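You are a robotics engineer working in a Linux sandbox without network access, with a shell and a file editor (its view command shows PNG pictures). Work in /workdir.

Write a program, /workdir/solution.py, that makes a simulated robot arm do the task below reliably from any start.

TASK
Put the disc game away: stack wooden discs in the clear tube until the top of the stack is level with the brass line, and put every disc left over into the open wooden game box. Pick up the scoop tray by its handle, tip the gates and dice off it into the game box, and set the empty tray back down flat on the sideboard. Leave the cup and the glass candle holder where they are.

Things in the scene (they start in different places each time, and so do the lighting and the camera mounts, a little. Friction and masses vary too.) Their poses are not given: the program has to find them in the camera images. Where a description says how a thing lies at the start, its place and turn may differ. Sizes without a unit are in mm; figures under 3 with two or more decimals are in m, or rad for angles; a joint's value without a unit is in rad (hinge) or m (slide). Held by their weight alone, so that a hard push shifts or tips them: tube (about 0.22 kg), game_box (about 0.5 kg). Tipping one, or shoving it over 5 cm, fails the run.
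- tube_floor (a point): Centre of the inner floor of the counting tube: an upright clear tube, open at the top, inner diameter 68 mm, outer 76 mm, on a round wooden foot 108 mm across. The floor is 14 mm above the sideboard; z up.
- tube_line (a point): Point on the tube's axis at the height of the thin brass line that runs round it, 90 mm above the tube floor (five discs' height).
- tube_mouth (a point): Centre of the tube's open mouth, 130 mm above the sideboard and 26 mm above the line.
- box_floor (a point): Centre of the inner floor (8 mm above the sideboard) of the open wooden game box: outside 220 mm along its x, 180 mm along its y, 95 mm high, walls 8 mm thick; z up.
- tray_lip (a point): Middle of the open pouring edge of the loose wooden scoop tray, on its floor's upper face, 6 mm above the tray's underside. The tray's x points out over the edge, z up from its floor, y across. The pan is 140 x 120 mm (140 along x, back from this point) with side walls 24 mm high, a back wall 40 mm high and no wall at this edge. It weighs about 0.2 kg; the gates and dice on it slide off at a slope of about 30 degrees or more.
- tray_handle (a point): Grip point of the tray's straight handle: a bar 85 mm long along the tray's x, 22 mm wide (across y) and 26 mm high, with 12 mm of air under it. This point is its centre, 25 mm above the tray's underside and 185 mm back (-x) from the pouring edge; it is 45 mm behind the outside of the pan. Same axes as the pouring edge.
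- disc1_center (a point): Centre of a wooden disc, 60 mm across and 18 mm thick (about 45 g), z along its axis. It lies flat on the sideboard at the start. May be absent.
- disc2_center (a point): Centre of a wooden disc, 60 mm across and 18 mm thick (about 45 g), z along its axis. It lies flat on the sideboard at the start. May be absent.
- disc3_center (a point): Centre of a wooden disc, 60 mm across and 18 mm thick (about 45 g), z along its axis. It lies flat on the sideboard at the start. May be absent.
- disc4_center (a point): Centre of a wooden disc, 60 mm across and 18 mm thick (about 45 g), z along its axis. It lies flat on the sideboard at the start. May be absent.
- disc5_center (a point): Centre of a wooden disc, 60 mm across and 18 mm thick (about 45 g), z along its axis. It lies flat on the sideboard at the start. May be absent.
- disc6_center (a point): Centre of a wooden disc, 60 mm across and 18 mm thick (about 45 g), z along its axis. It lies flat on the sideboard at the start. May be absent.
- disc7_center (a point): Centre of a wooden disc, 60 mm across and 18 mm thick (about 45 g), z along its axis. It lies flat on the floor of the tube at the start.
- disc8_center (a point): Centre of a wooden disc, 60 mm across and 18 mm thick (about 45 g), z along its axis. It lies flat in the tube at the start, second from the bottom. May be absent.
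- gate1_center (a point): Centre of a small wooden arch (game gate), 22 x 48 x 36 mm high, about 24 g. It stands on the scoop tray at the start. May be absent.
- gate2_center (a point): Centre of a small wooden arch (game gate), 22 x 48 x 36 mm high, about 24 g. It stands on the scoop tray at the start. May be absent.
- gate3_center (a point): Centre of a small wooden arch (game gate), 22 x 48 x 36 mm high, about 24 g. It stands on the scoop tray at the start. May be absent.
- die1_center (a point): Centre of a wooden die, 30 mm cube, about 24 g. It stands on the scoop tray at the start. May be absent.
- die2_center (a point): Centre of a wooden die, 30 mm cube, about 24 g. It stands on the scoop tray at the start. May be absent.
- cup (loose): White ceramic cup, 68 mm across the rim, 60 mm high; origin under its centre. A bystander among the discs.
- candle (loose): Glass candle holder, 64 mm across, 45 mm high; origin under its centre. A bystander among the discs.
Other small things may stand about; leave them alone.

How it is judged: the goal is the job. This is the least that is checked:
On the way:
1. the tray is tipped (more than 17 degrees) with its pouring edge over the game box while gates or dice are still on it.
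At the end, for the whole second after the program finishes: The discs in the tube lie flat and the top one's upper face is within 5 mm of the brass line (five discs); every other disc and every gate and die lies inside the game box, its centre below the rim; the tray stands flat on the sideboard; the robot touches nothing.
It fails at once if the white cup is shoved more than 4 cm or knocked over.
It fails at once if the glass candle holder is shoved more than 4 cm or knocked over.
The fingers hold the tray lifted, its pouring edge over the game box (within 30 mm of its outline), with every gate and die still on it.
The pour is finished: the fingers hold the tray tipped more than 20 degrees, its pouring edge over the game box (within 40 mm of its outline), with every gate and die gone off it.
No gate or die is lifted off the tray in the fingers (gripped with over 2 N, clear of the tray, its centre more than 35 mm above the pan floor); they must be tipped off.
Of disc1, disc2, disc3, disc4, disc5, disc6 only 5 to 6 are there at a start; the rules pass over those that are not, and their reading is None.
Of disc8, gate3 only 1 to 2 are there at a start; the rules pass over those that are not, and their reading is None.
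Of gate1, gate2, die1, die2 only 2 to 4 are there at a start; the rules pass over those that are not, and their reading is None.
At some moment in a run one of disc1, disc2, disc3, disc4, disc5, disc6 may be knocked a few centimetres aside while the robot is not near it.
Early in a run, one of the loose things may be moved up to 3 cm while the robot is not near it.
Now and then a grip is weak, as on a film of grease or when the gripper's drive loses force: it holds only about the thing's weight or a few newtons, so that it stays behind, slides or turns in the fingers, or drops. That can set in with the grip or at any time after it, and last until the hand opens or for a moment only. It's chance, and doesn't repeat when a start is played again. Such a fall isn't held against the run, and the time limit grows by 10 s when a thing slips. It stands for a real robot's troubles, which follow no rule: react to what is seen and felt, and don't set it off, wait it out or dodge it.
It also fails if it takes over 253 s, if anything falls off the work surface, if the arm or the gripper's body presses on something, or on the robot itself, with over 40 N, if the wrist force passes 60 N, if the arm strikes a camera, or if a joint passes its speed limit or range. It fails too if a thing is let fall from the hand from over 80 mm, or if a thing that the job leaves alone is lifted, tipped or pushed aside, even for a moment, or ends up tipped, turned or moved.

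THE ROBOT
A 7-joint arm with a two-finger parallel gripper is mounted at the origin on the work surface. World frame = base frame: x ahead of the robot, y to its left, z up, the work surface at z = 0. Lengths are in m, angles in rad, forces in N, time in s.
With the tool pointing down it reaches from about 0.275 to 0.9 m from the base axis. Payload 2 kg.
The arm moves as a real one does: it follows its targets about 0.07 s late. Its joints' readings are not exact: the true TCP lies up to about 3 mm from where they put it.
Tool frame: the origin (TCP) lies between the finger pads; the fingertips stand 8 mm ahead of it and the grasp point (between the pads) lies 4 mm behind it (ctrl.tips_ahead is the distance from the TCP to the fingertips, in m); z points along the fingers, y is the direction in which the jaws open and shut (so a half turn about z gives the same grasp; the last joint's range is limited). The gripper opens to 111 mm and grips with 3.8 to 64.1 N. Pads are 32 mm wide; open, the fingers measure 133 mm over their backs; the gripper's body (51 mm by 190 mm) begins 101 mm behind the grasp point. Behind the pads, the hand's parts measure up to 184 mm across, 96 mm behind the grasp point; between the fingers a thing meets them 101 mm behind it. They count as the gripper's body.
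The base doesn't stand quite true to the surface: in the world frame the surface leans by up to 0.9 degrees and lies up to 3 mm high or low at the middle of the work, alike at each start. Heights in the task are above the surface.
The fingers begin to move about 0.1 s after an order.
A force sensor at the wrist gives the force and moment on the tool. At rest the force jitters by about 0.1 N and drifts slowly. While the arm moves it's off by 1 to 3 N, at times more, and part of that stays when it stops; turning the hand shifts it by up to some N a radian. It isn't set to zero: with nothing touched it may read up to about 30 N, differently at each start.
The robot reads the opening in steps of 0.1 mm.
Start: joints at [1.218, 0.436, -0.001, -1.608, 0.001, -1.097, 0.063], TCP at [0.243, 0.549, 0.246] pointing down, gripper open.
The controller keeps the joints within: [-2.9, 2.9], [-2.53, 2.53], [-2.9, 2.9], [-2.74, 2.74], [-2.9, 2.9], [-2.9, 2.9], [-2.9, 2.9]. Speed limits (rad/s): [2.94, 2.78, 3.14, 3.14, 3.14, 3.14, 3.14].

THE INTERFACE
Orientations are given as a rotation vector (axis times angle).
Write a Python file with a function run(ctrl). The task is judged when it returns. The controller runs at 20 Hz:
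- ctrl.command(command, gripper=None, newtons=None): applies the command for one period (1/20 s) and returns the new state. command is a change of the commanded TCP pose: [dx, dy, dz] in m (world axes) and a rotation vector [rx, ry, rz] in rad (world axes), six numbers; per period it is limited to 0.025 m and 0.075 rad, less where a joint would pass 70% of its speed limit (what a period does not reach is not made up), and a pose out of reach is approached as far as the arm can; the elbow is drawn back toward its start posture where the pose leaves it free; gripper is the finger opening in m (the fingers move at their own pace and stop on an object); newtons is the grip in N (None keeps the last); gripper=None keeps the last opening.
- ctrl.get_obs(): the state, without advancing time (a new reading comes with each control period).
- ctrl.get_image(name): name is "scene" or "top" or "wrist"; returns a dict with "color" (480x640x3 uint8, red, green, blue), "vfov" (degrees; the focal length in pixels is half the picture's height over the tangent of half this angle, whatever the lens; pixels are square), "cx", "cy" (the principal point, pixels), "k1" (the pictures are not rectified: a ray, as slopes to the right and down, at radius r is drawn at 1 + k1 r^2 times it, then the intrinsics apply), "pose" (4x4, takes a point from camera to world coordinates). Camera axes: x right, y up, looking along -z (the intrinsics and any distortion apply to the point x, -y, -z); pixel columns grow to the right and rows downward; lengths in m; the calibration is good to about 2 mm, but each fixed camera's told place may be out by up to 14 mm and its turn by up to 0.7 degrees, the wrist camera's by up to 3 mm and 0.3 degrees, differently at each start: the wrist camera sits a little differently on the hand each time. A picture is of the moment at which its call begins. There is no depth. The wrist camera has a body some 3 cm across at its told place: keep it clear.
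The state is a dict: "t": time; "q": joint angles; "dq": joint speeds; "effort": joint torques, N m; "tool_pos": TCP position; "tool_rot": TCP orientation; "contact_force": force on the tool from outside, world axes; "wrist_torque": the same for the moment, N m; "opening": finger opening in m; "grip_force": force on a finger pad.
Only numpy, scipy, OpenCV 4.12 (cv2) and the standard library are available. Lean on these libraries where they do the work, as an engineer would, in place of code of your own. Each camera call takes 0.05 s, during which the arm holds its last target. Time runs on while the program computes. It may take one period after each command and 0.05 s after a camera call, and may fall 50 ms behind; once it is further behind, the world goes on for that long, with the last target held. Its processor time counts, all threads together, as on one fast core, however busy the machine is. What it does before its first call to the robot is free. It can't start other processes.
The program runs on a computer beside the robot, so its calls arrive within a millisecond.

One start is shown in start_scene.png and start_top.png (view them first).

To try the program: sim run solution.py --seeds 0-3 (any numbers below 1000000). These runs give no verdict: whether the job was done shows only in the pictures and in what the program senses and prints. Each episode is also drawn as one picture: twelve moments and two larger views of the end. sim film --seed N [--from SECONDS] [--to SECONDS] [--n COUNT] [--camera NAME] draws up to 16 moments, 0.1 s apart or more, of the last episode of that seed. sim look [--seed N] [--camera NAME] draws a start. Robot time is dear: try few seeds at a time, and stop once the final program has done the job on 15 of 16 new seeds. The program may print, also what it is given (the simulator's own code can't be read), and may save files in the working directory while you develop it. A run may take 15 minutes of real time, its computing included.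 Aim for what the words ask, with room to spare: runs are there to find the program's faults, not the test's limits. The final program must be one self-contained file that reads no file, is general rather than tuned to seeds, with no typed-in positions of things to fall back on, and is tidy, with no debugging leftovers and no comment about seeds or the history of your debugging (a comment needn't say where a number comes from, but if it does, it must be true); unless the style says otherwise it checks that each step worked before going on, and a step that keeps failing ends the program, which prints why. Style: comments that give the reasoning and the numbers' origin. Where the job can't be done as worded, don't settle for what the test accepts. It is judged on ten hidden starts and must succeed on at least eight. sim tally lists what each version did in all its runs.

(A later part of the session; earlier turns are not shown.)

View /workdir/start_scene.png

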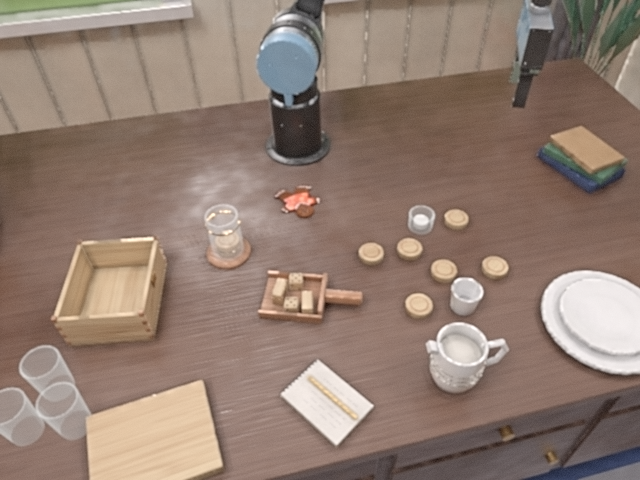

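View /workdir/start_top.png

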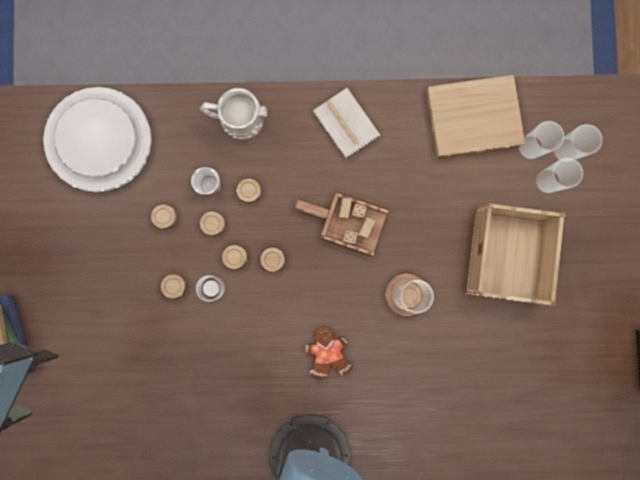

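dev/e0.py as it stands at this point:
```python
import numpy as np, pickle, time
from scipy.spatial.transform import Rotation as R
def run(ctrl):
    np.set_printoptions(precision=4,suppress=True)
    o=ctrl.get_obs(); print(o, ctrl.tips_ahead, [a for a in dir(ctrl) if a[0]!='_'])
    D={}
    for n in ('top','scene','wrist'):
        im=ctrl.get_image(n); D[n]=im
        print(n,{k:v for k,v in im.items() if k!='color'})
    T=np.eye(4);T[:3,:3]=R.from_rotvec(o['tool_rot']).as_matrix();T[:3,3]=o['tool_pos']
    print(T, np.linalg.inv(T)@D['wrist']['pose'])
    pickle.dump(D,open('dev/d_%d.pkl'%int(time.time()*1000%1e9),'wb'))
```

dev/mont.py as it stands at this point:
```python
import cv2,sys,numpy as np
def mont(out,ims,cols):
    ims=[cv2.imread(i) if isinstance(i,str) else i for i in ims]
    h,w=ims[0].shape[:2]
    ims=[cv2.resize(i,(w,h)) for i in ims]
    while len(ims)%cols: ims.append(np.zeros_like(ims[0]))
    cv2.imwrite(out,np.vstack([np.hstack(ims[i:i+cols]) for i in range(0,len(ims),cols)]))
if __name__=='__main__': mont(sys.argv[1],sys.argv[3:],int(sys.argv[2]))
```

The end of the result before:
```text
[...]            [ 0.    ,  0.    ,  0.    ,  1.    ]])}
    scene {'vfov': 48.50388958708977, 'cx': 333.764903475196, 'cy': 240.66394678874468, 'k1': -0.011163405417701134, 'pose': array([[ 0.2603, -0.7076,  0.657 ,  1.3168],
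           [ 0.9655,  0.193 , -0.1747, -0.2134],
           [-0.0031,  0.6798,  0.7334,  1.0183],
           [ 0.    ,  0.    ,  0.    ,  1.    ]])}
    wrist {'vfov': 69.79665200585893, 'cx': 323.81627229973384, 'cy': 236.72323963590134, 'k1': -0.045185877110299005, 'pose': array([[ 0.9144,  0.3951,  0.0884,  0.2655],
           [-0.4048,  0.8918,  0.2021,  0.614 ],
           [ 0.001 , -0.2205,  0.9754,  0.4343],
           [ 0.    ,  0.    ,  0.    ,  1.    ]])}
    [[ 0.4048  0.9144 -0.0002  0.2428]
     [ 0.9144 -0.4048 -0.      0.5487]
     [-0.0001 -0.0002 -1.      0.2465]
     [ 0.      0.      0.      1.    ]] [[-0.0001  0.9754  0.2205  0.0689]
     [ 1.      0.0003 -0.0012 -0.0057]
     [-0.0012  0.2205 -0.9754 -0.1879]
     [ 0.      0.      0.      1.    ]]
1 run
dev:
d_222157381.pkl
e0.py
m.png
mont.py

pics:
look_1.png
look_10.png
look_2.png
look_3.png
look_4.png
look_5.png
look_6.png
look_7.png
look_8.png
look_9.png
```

```bash
cd /workdir; rm dev/d_*.pkl; mkdir -p dev/top; cat > dev/e0.py <<'E'
import numpy as np, pickle, glob
def run(ctrl):
    D={n:ctrl.get_image(n) for n in ('top','scene','wrist')}
    k=len(glob.glob('dev/top/*.pkl'))
    import hashlib
    h=hashlib.md5(D['top']['pose'].tobytes()).hexdigest()[:5]
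    print(h)
    pickle.dump(D,open('dev/top/%s.pkl'%h,'wb'))
E
sim run dev/e0.py --seeds 0-15 | grep -v peaks | tr -d '\n'; ls dev/top
```

```text
seed 0: ran (1.45 s)  printed:    35055seed 1: ran (1.45 s)  printed:    cbf3dseed 2: ran (1.64 s, 0.19 s of it while the program computed)  printed:    21817seed 3: ran (1.45 s)  printed:    6c174seed 4: ran (1.45 s)  printed:    039b1seed 5: ran (1.52 s, 0.07 s of it while the program computed)  printed:    e4d2bseed 6: ran (1.52 s, 0.07 s of it while the program computed)  printed:    6e0d2seed 7: ran (1.45 s)  printed:    368afseed 8: ran (1.45 s)  printed:    f42cbseed 9: ran (1.45 s)  printed:    cb6easeed 10: ran (1.45 s)  printed:    c2859seed 11: ran (1.45 s)  printed:    f3820seed 12: ran (1.45 s)  printed:    6a8cfseed 13: ran (1.45 s)  printed:    419f6seed 14: ran (1.45 s)  printed:    bb77bseed 15: ran (1.45 s)  printed:    5bb7716 run039b1.pkl
21817.pkl
35055.pkl
368af.pkl
419f6.pkl
5bb77.pkl
6a8cf.pkl
6c174.pkl
6e0d2.pkl
bb77b.pkl
c2859.pkl
cb6ea.pkl
cbf3d.pkl
e4d2b.pkl
f3820.pkl
f42cb.pkl
```

```bash
cd /workdir; i=0; for h in 35055 cbf3d 21817 6c174 039b1 e4d2b 6e0d2 368af f42cb cb6ea c2859 f3820 6a8cf 419f6 bb77b 5bb77; do mv dev/top/$h.pkl dev/top/s$i.pkl; i=$((i+1)); done
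cat > dev/geo.py <<'E'
import numpy as np, cv2
class View:
    def __init__(s,im):
        s.rgb=im['color']; s.f=240/np.tan(np.radians(im['vfov'])/2); s.c=np.array([im['cx'],im['cy']]); s.k1=im['k1']
        P=np.array(im['pose']); s.R=P[:3,:3]@np.diag([1,-1,-1]); s.p=P[:3,3]
    def project(s,X):
        c=(np.asarray(X)-s.p)@s.R; n=c[...,:2]/c[...,2:]
        return s.c+s.f*n*(1+s.k1*(n**2).sum(-1,keepdims=True))
    def ortho(s,x0,x1,y0,y1,z,res):
        xs=np.arange(x1,x0,-res); ys=np.arange(y1,y0,-res)
        X,Y=np.meshgrid(xs,ys,indexing='ij')
        uv=s.project(np.stack([X,Y,np.full_like(X,z)],-1)).astype(np.float32)
        return cv2.remap(s.rgb,uv,None,cv2.INTER_CUBIC)
E
cat > dev/v1.py <<'E'
import pickle,cv2,numpy as np
from geo import *; from mont import mont
ims=[]
for i in range(16):
    v=View(pickle.load(open(f'top/s{i}.pkl','rb'))['top'])
    o=v.ortho(0.2,0.85,-0.65,0.6,0.018,0.002)[...,::-1].copy()
    cv2.putText(o,str(i),(5,320),0,0.8,(0,255,0),2); ims.append(o)
mont('m.png',ims,3)
E
cd dev; python3 v1.py
```

View /workdir/dev/m.png

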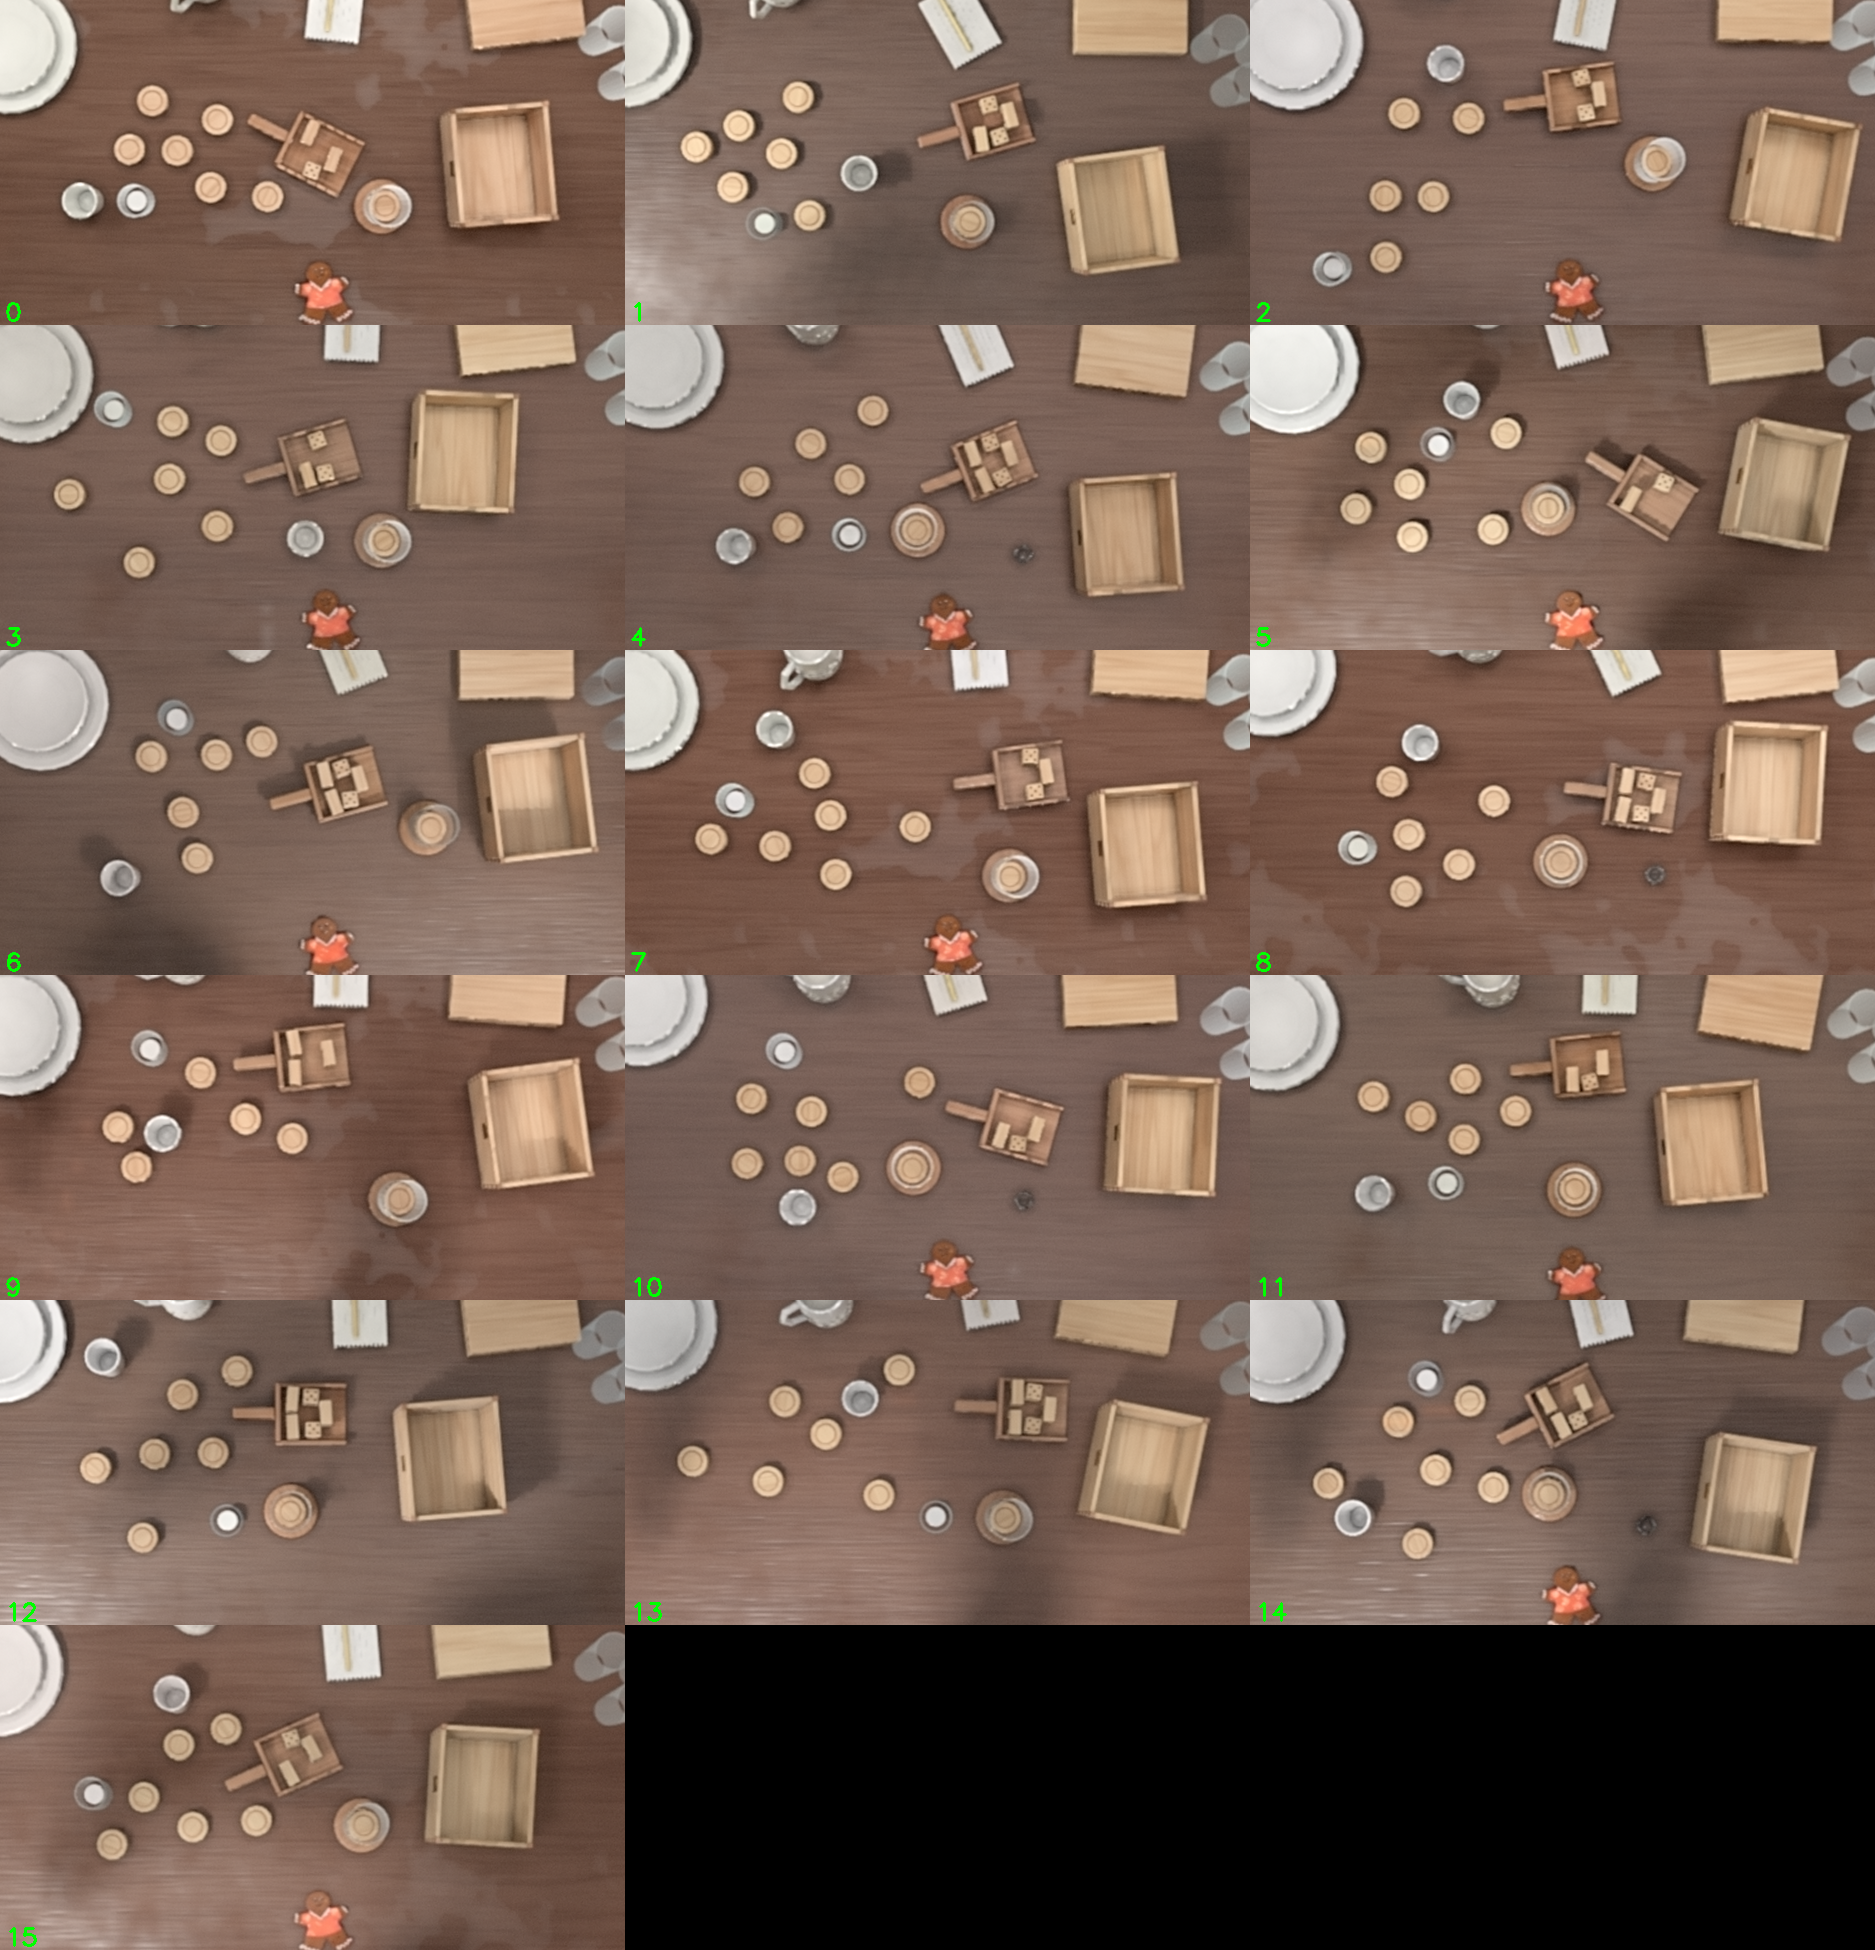

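```bash
cd /workdir; mkdir -p dev/w; cat > dev/e1.py <<'E'
import numpy as np, pickle
from scipy.spatial.transform import Rotation as R
def down(yaw,pitch=0): return R.from_euler('z',yaw)*R.from_euler('x',np.pi)*R.from_euler('y',pitch)
def run(ctrl):
    np.set_printoptions(precision=4,suppress=True,linewidth=200)
    o=ctrl.get_obs(); S={'p':o['tool_pos'].copy(),'r':R.from_rotvec(o['tool_rot'])}; log=[]; shots={}
    def step(d,**k):
        o=ctrl.command(d,**k); log.append((dict(o),S['p'].copy())); return o
    def move(p,r,v=0.3,**k):
        p0,r0=S['p'].copy(),S['r']; w=(r*r0.inv()).as_rotvec(); d=np.array(p)-p0
        n=int(max(4,1.57*np.linalg.norm(d)/v*20,1.57*np.linalg.norm(w)/1.2*20))
        s=np.diff(0.5-0.5*np.cos(np.linspace(0,np.pi,n+1)))
        for a in s:
            S['p']=S['p']+d*a; step(np.r_[d*a,w*a],**k)
        S['r']=r
        for i in range(8):
            o=step(np.zeros(6))
            if i in(1,3,7): print('   ',i,(o['tool_pos']-S['p'])*1e3,(R.from_rotvec(o['tool_rot'])*r.inv()).as_rotvec()*1e3)
        print(round(o['t'],2),o['q'],o['contact_force'],o['wrist_torque'])
    def shot(n,c='wrist'): shots[n]=(ctrl.get_image(c),ctrl.get_obs())
    move([.5,.25,.25],down(0)); shot('discs')
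    move([.40,-.164,.2],down(0)); shot('tube1')
    move([.44,-.164,.15],down(0)); shot('tube2');shot('tube2s','scene')
    move([.34,-.164,.16],down(0)); shot('tube3')
    move([.44,-.39,.22],down(0)); shot('box')
    move([.59,.05,.17],down(-2.0)); shot('tray')
    move([.62,.296,.1],down(0)); shot('disc')
    move([.65,.296,.1],down(0),gripper=0.06)
    for i in range(10): step(np.zeros(6))
    shot('f60')
    for i in range(20): o=step(np.zeros(6),gripper=0.0); print(round(o['opening'],4),round(o['grip_force'],1),end='; ')
    shot('f0')
    move([.75,-.1,.45],down(0),gripper=0.06);shot('side','scene')
    move([.75,-.1,.45],down(1.4),gripper=0.06);shot('side2','scene')
    pickle.dump((shots,log),open('dev/w/e1.pkl','wb'))
E
sim run dev/e1.py --seeds 0; cd dev; python3 -c "
import pickle;from mont import *
s,l=pickle.load(open('w/e1.pkl','rb'))
mont('m.png',[v[0]['color'][...,::-1] for v in s.values()],3)"
```

View /workdir/dev/m.png

```text
seed 0: ran (23.75 s)
  peaks (forces smoothed over 0.04 s; joint_speed as a share of its limit): {'wrist_N': 3.17, 'joint_speed': 0.52}
  printed:
        1 [ 0.398  -0.0851 -0.5177] [-0.1218  0.586  -1.4127]
        3 [-0.0856  1.1875 -0.4065] [0.0375 0.8329 1.0924]
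        7 [-0.3826  0.623   0.1464] [-0.1033  0.5166  1.0231]
    2.45 [ 0.7056  0.4191 -0.2382 -1.6587  0.1094 -1.0774  0.4342] [ 10.8057  10.3218 -23.2914] [ 0.1308 -0.3074 -0.067 ]
        1 [-0.2852 -0.1681 -0.0126] [ 0.624  -0.2689 -1.4023]
        3 [ 0.7753  0.6527 -0.1858] [ 0.1742 -0.0325  1.7319]
        7 [ 0.5774  0.6289 -0.0328] [-0.0602 -0.0986  1.7348]
    5.1 [-0.0565  0.2787 -0.2885 -2.0127  0.1031 -0.8636 -0.4032] [ 10.734   10.1131 -23.3835] [ 0.1421 -0.3014 -0.0716]
        1 [-1.512   0.711  -5.8433] [ 1.6686 12.0809  1.6768]
        3 [-0.902  -0.3642 -2.2176] [ 0.3967  4.6789 -1.5784]
        7 [1.1784 0.0428 3.2722] [-0.858  -6.7396  0.1732]
    5.85 [-0.1041  0.3887 -0.217  -1.9913  0.1196 -0.7668 -0.3913] [ 11.1599  10.0396 -23.2929] [ 0.1463 -0.316  -0.0685]
        1 [-1.0723  0.2426  1.8287] [ 0.0715 -3.9434 -1.8054]
        3 [ 0.4519 -0.1993  0.3179] [-0.5405 -1.3902  0.1374]
        7 [ 0.6397 -0.2363 -1.0922] [-0.2203  2.3949  0.5078]
    6.85 [-0.1333  0.2473 -0.2459 -2.1865  0.0889 -0.7191 -0.4397] [ 11.2786  10.0702 -22.9028] [ 0.1382 -0.3311 -0.0764]
        1 [-0.5075 -1.4759 -0.7186] [ 0.0074  0.4703 -2.0505]
        3 [ 0.3409  0.1641 -0.2884] [0.1736 0.2118 0.7147]
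        7 [0.5509 0.7437 0.3397] [-0.0693 -0.1567  1.6068]
    8.6 [-0.5678  0.4683 -0.1295 -1.6435  0.068  -1.034  -0.7199] [ 11.0392   9.9468 -23.0081] [ 0.1361 -0.3208 -0.0711]
        1 [-0.1782  1.1884 -0.4175] [-0.197   1.0547  2.3399]
        3 [-0.0416  0.4004 -0.2272] [-0.1382  1.2044  0.697 ]
        7 [ 0.1127 -0.4898  0.2703] [ 0.0476  0.026  -0.8352]
    11.65 [ 0.3416  0.5736 -0.2873 -1.6459  0.1903 -0.9497  1.9875] [  5.0953   4.0687 -22.7731] [ 0.2939 -0.0026  0.0584]
        1 [0.0901 0.4124 0.2433] [ 0.309  -0.7797  1.2689]
        3 [ 0.1959 -0.2288  0.3157] [-0.4162 -0.792   0.5034]
        7 [ 0.0752 -0.0357  0.2454] [-0.2635 -0.32    0.3084]
    14.7 [ 0.3616  0.6887  0.2194 -1.5561 -0.1758 -0.916   0.6395] [ 11.0775   9.9275 -22.9155] [ 0.1257 -0.3097 -0.0681]
        1 [ 2.7855  1.1518 -0.988 ] [ 2.0504 -2.6932 -1.0405]
        3 [-0.489  -1.2452 -3.2295] [-1.7504  4.577  -1.3581]
        7 [-1.011  -0.1654  0.2719] [-0.9429  0.9188  0.7882]
    15.35 [ 0.363   0.7327  0.1953 -1.4658 -0.1595 -0.96    0.6004] [ 11.0613   9.8357 -22.9865] [ 0.1528 -0.302  -0.0716]
    0.06 0.0; 0.06 0.0; 0.0537 0.0; 0.0421 0.0; 0.0285 0.0; 0.0144 0.0; 0.005 0.0; 0.0017 0.0; 0.0006 0.0; 0.0005 0.0; 0.0005 0.0; 0.0005 0.0; 0.0005 0.0; 0.0005 0.0; 0.0005 0.0; 0.0005 0.0; 0.0005 0.0; 0.0005 0.0; 0.0005 0.0; 0.0005 0.0;     1 [-0.099  -0.773   0.3879] [ 0.2573 -0.6541 -1.2014]
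        3 [-0.0466 -0.699   0.4316] [-0.0331 -0.702  -0.8632]
        7 [ 0.1013 -0.3461  0.3776] [-0.0976 -0.7307 -0.0972]
    20.15 [-0.1547  0.6702  0.1938 -0.7045 -0.1225 -1.7739 -0.027 ] [ 11.1432   9.9122 -22.772 ] [ 0.1531 -0.3148 -0.0663]
        1 [-0.4813  0.0635 -0.7206] [-0.1567  2.3417  0.3667]
        3 [-0.4182 -0.3097  0.1667] [-0.7154  0.6242 -0.0607]
        7 [-0.1821  0.1603  0.8478] [-0.3903 -0.9048  0.3185]
    22.4 [-0.2215  0.6463  0.3529 -0.7473 -0.2145 -1.7728 -1.3797] [  5.6962  14.1955 -22.9779] [ 0.3994 -0.393  -0.1444]
seed 0 drawn, picture: /workdir/pics/film_18_0.png
1 run
```

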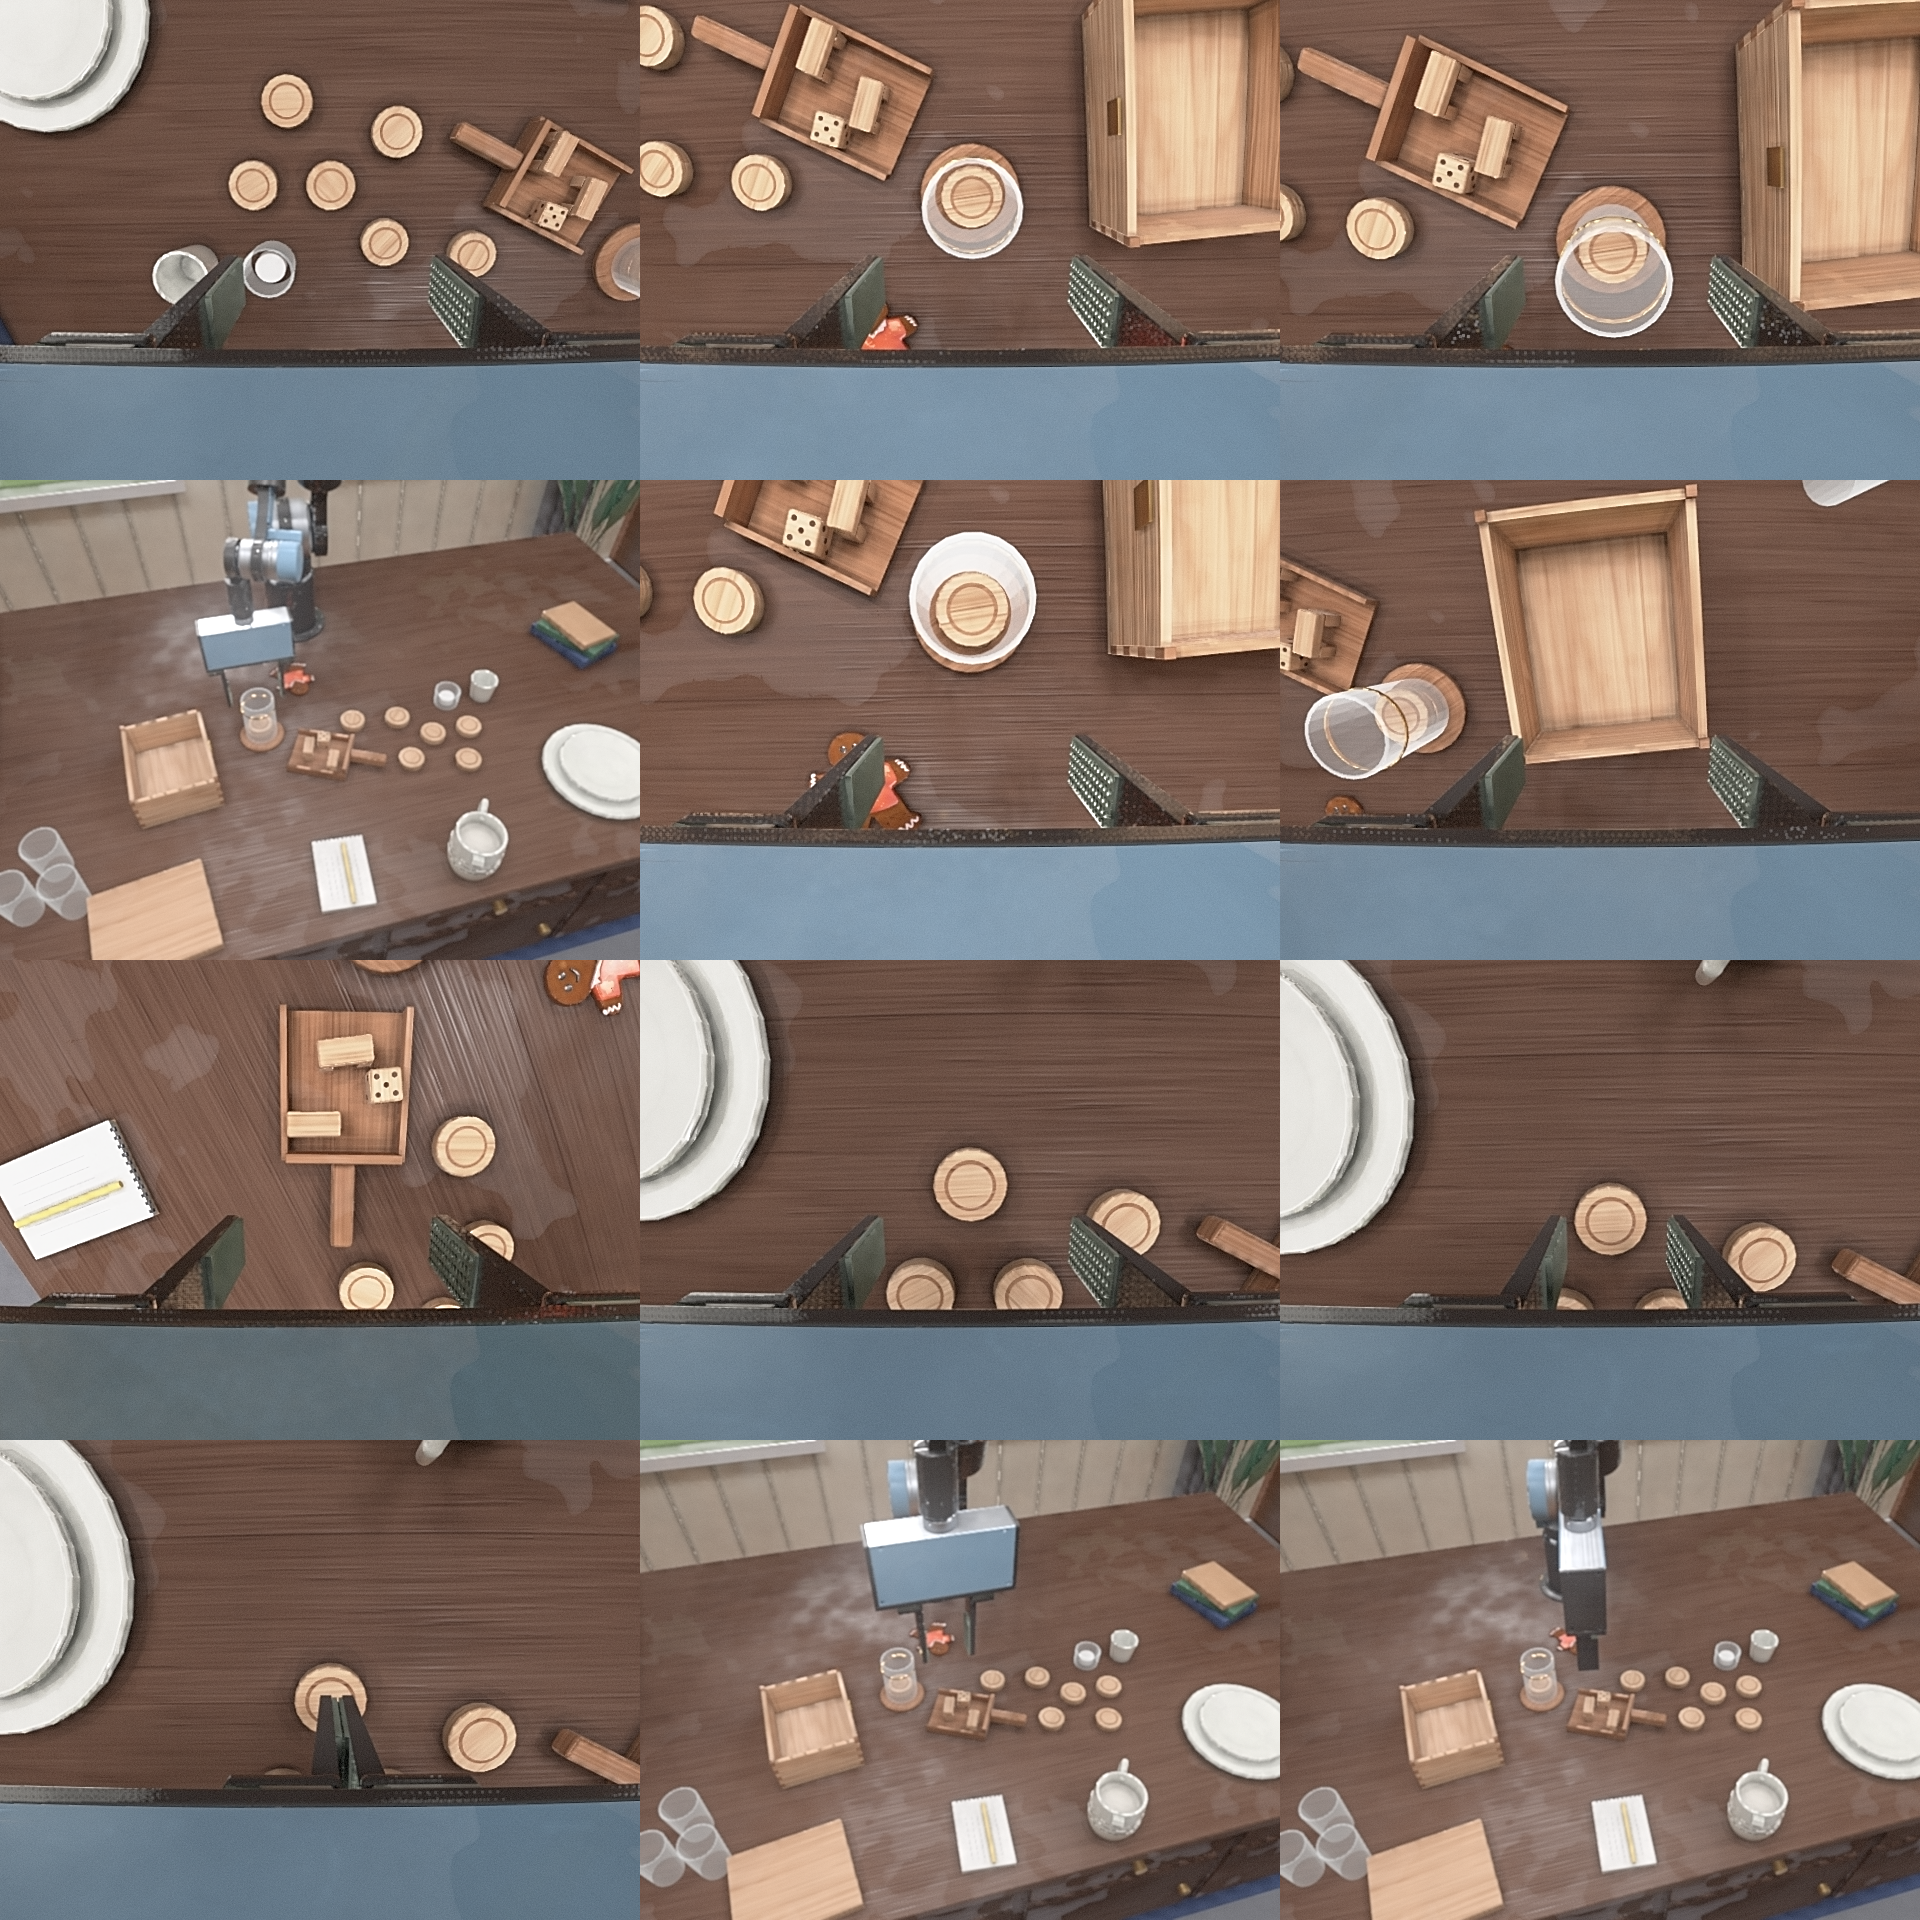

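```bash
cd /workdir/dev; cat > v2.py <<'E'
import pickle;from mont import *
s,l=pickle.load(open('w/e1.pkl','rb'))
z=lambda n,x,y,w=213,h=160:cv2.resize(s[n][0]['color'][y:y+h,x:x+w,::-1],(852,640),interpolation=cv2.INTER_CUBIC)
mont('m.png',[z('f0',230,200),z('f60',220,200),z('tube2',220,180),z('tube3',220,40)],2)
np.set_printoptions(precision=2,suppress=True,linewidth=200)
for o,p in l[98:135]: print(round(o['t'],2),p*1e3,(o['tool_pos']-p)*1e3,o['contact_force'])
# fit kinematics
from scipy.spatial.transform import Rotation as R
from scipy.optimize import least_squares
Q=np.array([o['q'] for o,p in l]);P=np.array([o['tool_pos'] for o,p in l]);RR=R.from_rotvec([o['tool_rot'] for o,p in l])
def fk(q,x):
    r=R.identity(len(q));p=np.zeros((len(q),3))
    for i,(ax,sg) in enumerate(zip('zyzyzyz',[1,1,1,-1,1,-1,1])):
        p=p+r.apply(x[3*i:3*i+3]); r=r*R.from_euler(ax,sg*q[:,i])
    return p+r.apply(x[21:24]),r
print((fk(Q,np.zeros(24))[1].inv()*RR).as_rotvec()[::60])
f=least_squares(lambda x:np.r_[(fk(Q,x)[0]-P).ravel(),1e-4*x],np.zeros(24));print(f.x.reshape(-1,3)*1e3,np.abs(f.fun).max())
E
python3 v2.py
```

View /workdir/dev/m.png

```text
5.0 [ 400. -164.  200.] [ 0.96  0.89 -0.14] [ 11.05  10.16 -23.02]
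5.05 [ 400. -164.  200.] [ 0.76  0.79 -0.09] [ 10.82  10.06 -23.12]
5.1 [ 400. -164.  200.] [ 0.58  0.63 -0.03] [ 10.73  10.11 -23.38]
5.2 [ 402.68 -164.    196.65] [-2.11  0.3   3.35] [ 10.18   9.81 -23.03]
5.25 [ 410.  -164.   187.5] [-7.56 -0.21 11.26] [  8.96   8.59 -20.68]
5.3 [ 420. -164.  175.] [-11.75  -0.49  18.82] [  9.58   9.13 -21.08]
5.35 [ 430.  -164.   162.5] [-12.17  -0.45  21.78] [ 10.46  10.01 -20.14]
5.4 [ 437.32 -164.    153.35] [-9.14 -0.27 17.98] [ 10.74  11.28 -24.55]
5.45 [ 440. -164.  150.] [-4.07  0.08  8.05] [ 12.68   9.87 -24.38]
5.5 [ 440. -164.  150.] [-1.02  0.49 -1.73] [ 12.13   9.4  -25.74]
5.55 [ 440. -164.  150.] [-1.51  0.71 -5.84] [ 10.55  10.74 -25.06]
5.6 [ 440. -164.  150.] [-1.54  0.3  -5.09] [ 10.72  10.15 -24.02]
5.65 [ 440. -164.  150.] [-0.9  -0.36 -2.22] [ 10.36   9.97 -22.75]
5.7 [ 440. -164.  150.] [ 0.04 -0.68  0.77] [ 10.84   9.64 -22.11]
5.75 [ 440. -164.  150.] [ 0.84 -0.56  2.76] [ 11.2    9.6  -22.18]
5.8 [ 440. -164.  150.] [ 1.23 -0.25  3.5 ] [ 11.21  10.13 -22.58]
5.85 [ 440. -164.  150.] [1.18 0.04 3.27] [ 11.16  10.04 -23.29]
6.0 [ 437.55 -164.    150.24] [2.9  0.09 1.49] [ 12.12  10.3  -22.58]
6.05 [ 430.45 -164.    150.95] [ 8.44 -0.1  -0.  ] [ 12.92   9.82 -22.61]
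6.1 [ 419.39 -164.    152.06] [14.36  0.25 -2.22] [ 13.99  10.52 -22.82]
6.15 [ 405.45 -164.    153.45] [18.45  1.   -4.18] [ 12.47  10.51 -22.93]
6.2 [ 390. -164.  155.] [20.16  1.4  -5.12] [ 11.76  10.02 -22.93]
6.25 [ 374.55 -164.    156.55] [19.75  1.41 -4.96] [ 10.02   9.32 -22.9 ]
6.3 [ 360.61 -164.    157.94] [17.47  1.27 -4.02] [  8.99   8.24 -23.  ]
6.35 [ 349.55 -164.    159.05] [13.59  1.16 -2.67] [  8.96   9.52 -21.98]
6.4 [ 342.45 -164.    159.76] [ 8.41  1.11 -1.16] [  8.74  10.14 -23.75]
6.45 [ 340. -164.  160.] [2.42 1.07 0.33] [  8.44  10.49 -23.08]
6.5 [ 340. -164.  160.] [-1.21  0.88  1.48] [  8.27  10.07 -22.87]
6.55 [ 340. -164.  160.] [-1.07  0.24  1.83] [ 10.41   9.49 -22.68]
6.6 [ 340. -164.  160.] [-0.12 -0.2   1.29] [ 10.82   9.67 -22.97]
6.65 [ 340. -164.  160.] [ 0.45 -0.2   0.32] [ 11.52   9.9  -23.17]
6.7 [ 340. -164.  160.] [ 0.47 -0.03 -0.62] [ 11.58  10.18 -22.99]
6.75 [ 340. -164.  160.] [ 0.47 -0.   -1.07] [ 11.11  10.24 -23.1 ]
6.8 [ 340. -164.  160.] [ 0.57 -0.11 -1.13] [ 10.98  10.14 -22.99]
6.85 [ 340. -164.  160.] [ 0.64 -0.24 -1.09] [ 11.28  10.07 -22.9 ]
6.95 [ 340.36 -164.82  160.22] [ 0.18  0.55 -1.01] [ 10.66  10.49 -22.9 ]
7.0 [ 341.45 -167.28  160.87] [-0.87  2.63 -1.39] [ 10.62  10.87 -23.1 ]
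[[ 0.   -0.    3.14]
 [-0.    0.    3.14]
 [-0.    0.    3.14]
 [-0.   -0.    3.14]
 [ 0.   -0.    3.14]
 [ 0.    0.    3.14]
 [ 0.   -0.    3.14]
 [-0.    0.    3.14]]
[[ -0.    -0.   153.79]
 [  0.    45.   153.79]
 [ -0.    45.   264.09]
 [  0.   -39.02 264.1 ]
 [ -0.   -39.02 211.11]
 [  0.   -25.02 211.1 ]
 [  0.   -25.02 173.62]
 [  0.     0.   173.62]] 2.6409500400791527e-05
```

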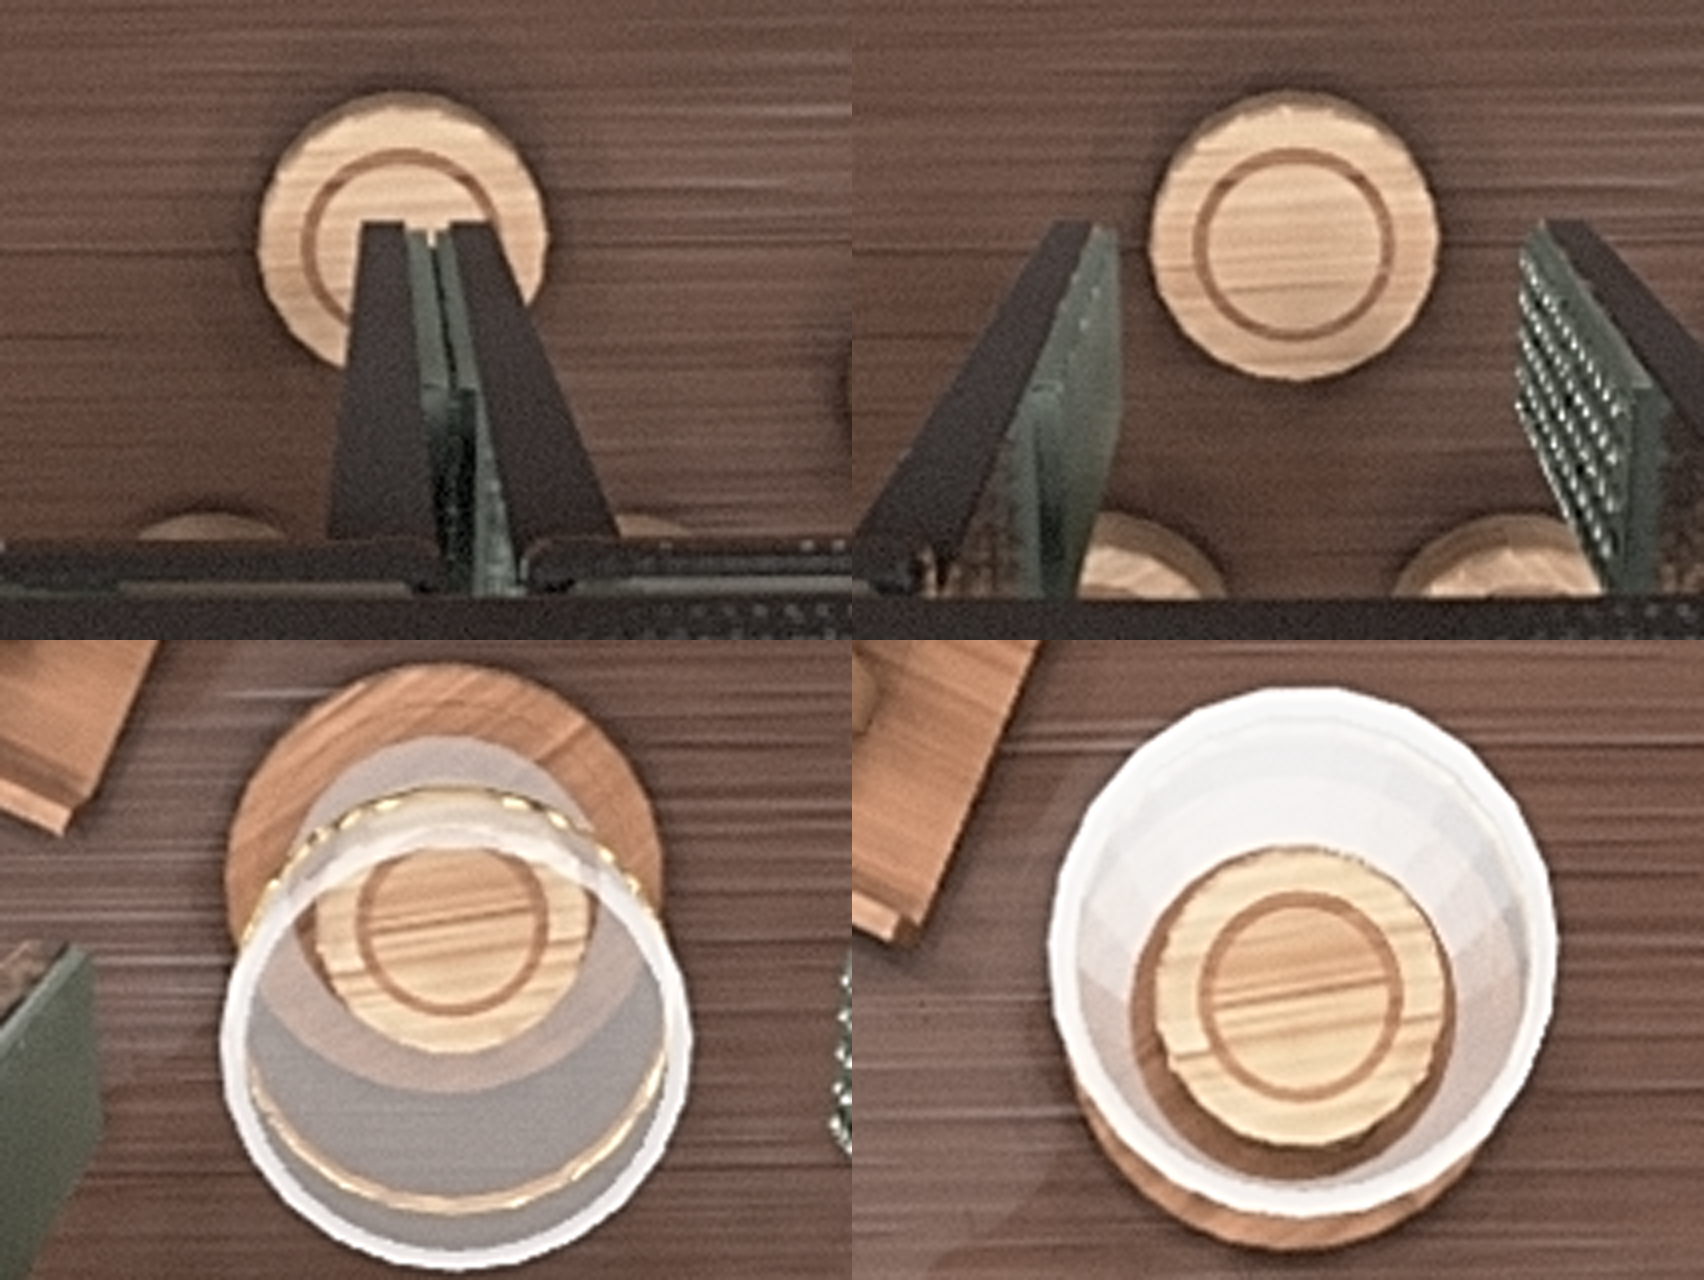

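```bash
cd /workdir/dev; cat > v3.py <<'E'
import pickle;from mont import *;from geo import *
s,l=pickle.load(open('w/e1.pkl','rb'))
v=View(s['tray'][0]); print(v.p)
ims=[]
for z in (0.024,0.038):
    xs=np.arange(-.09,.09,.00025);ys=np.arange(.21,-.07,-.00025)
    X,Y=np.meshgrid(xs,ys); a=-2.0
    W=np.stack([.59+Y*np.cos(a)+X*np.sin(a),.05+Y*np.sin(a)-X*np.cos(a),X*0+z],-1)
    o=cv2.remap(v.rgb,v.project(W).astype(np.float32),None,cv2.INTER_CUBIC)[...,::-1].copy(); ims.append(o)
mont('m.png',ims,2)
E
python3 v3.py
```

View /workdir/dev/m.png

```text
[ 0.56655474 -0.01549623  0.35812493]
```

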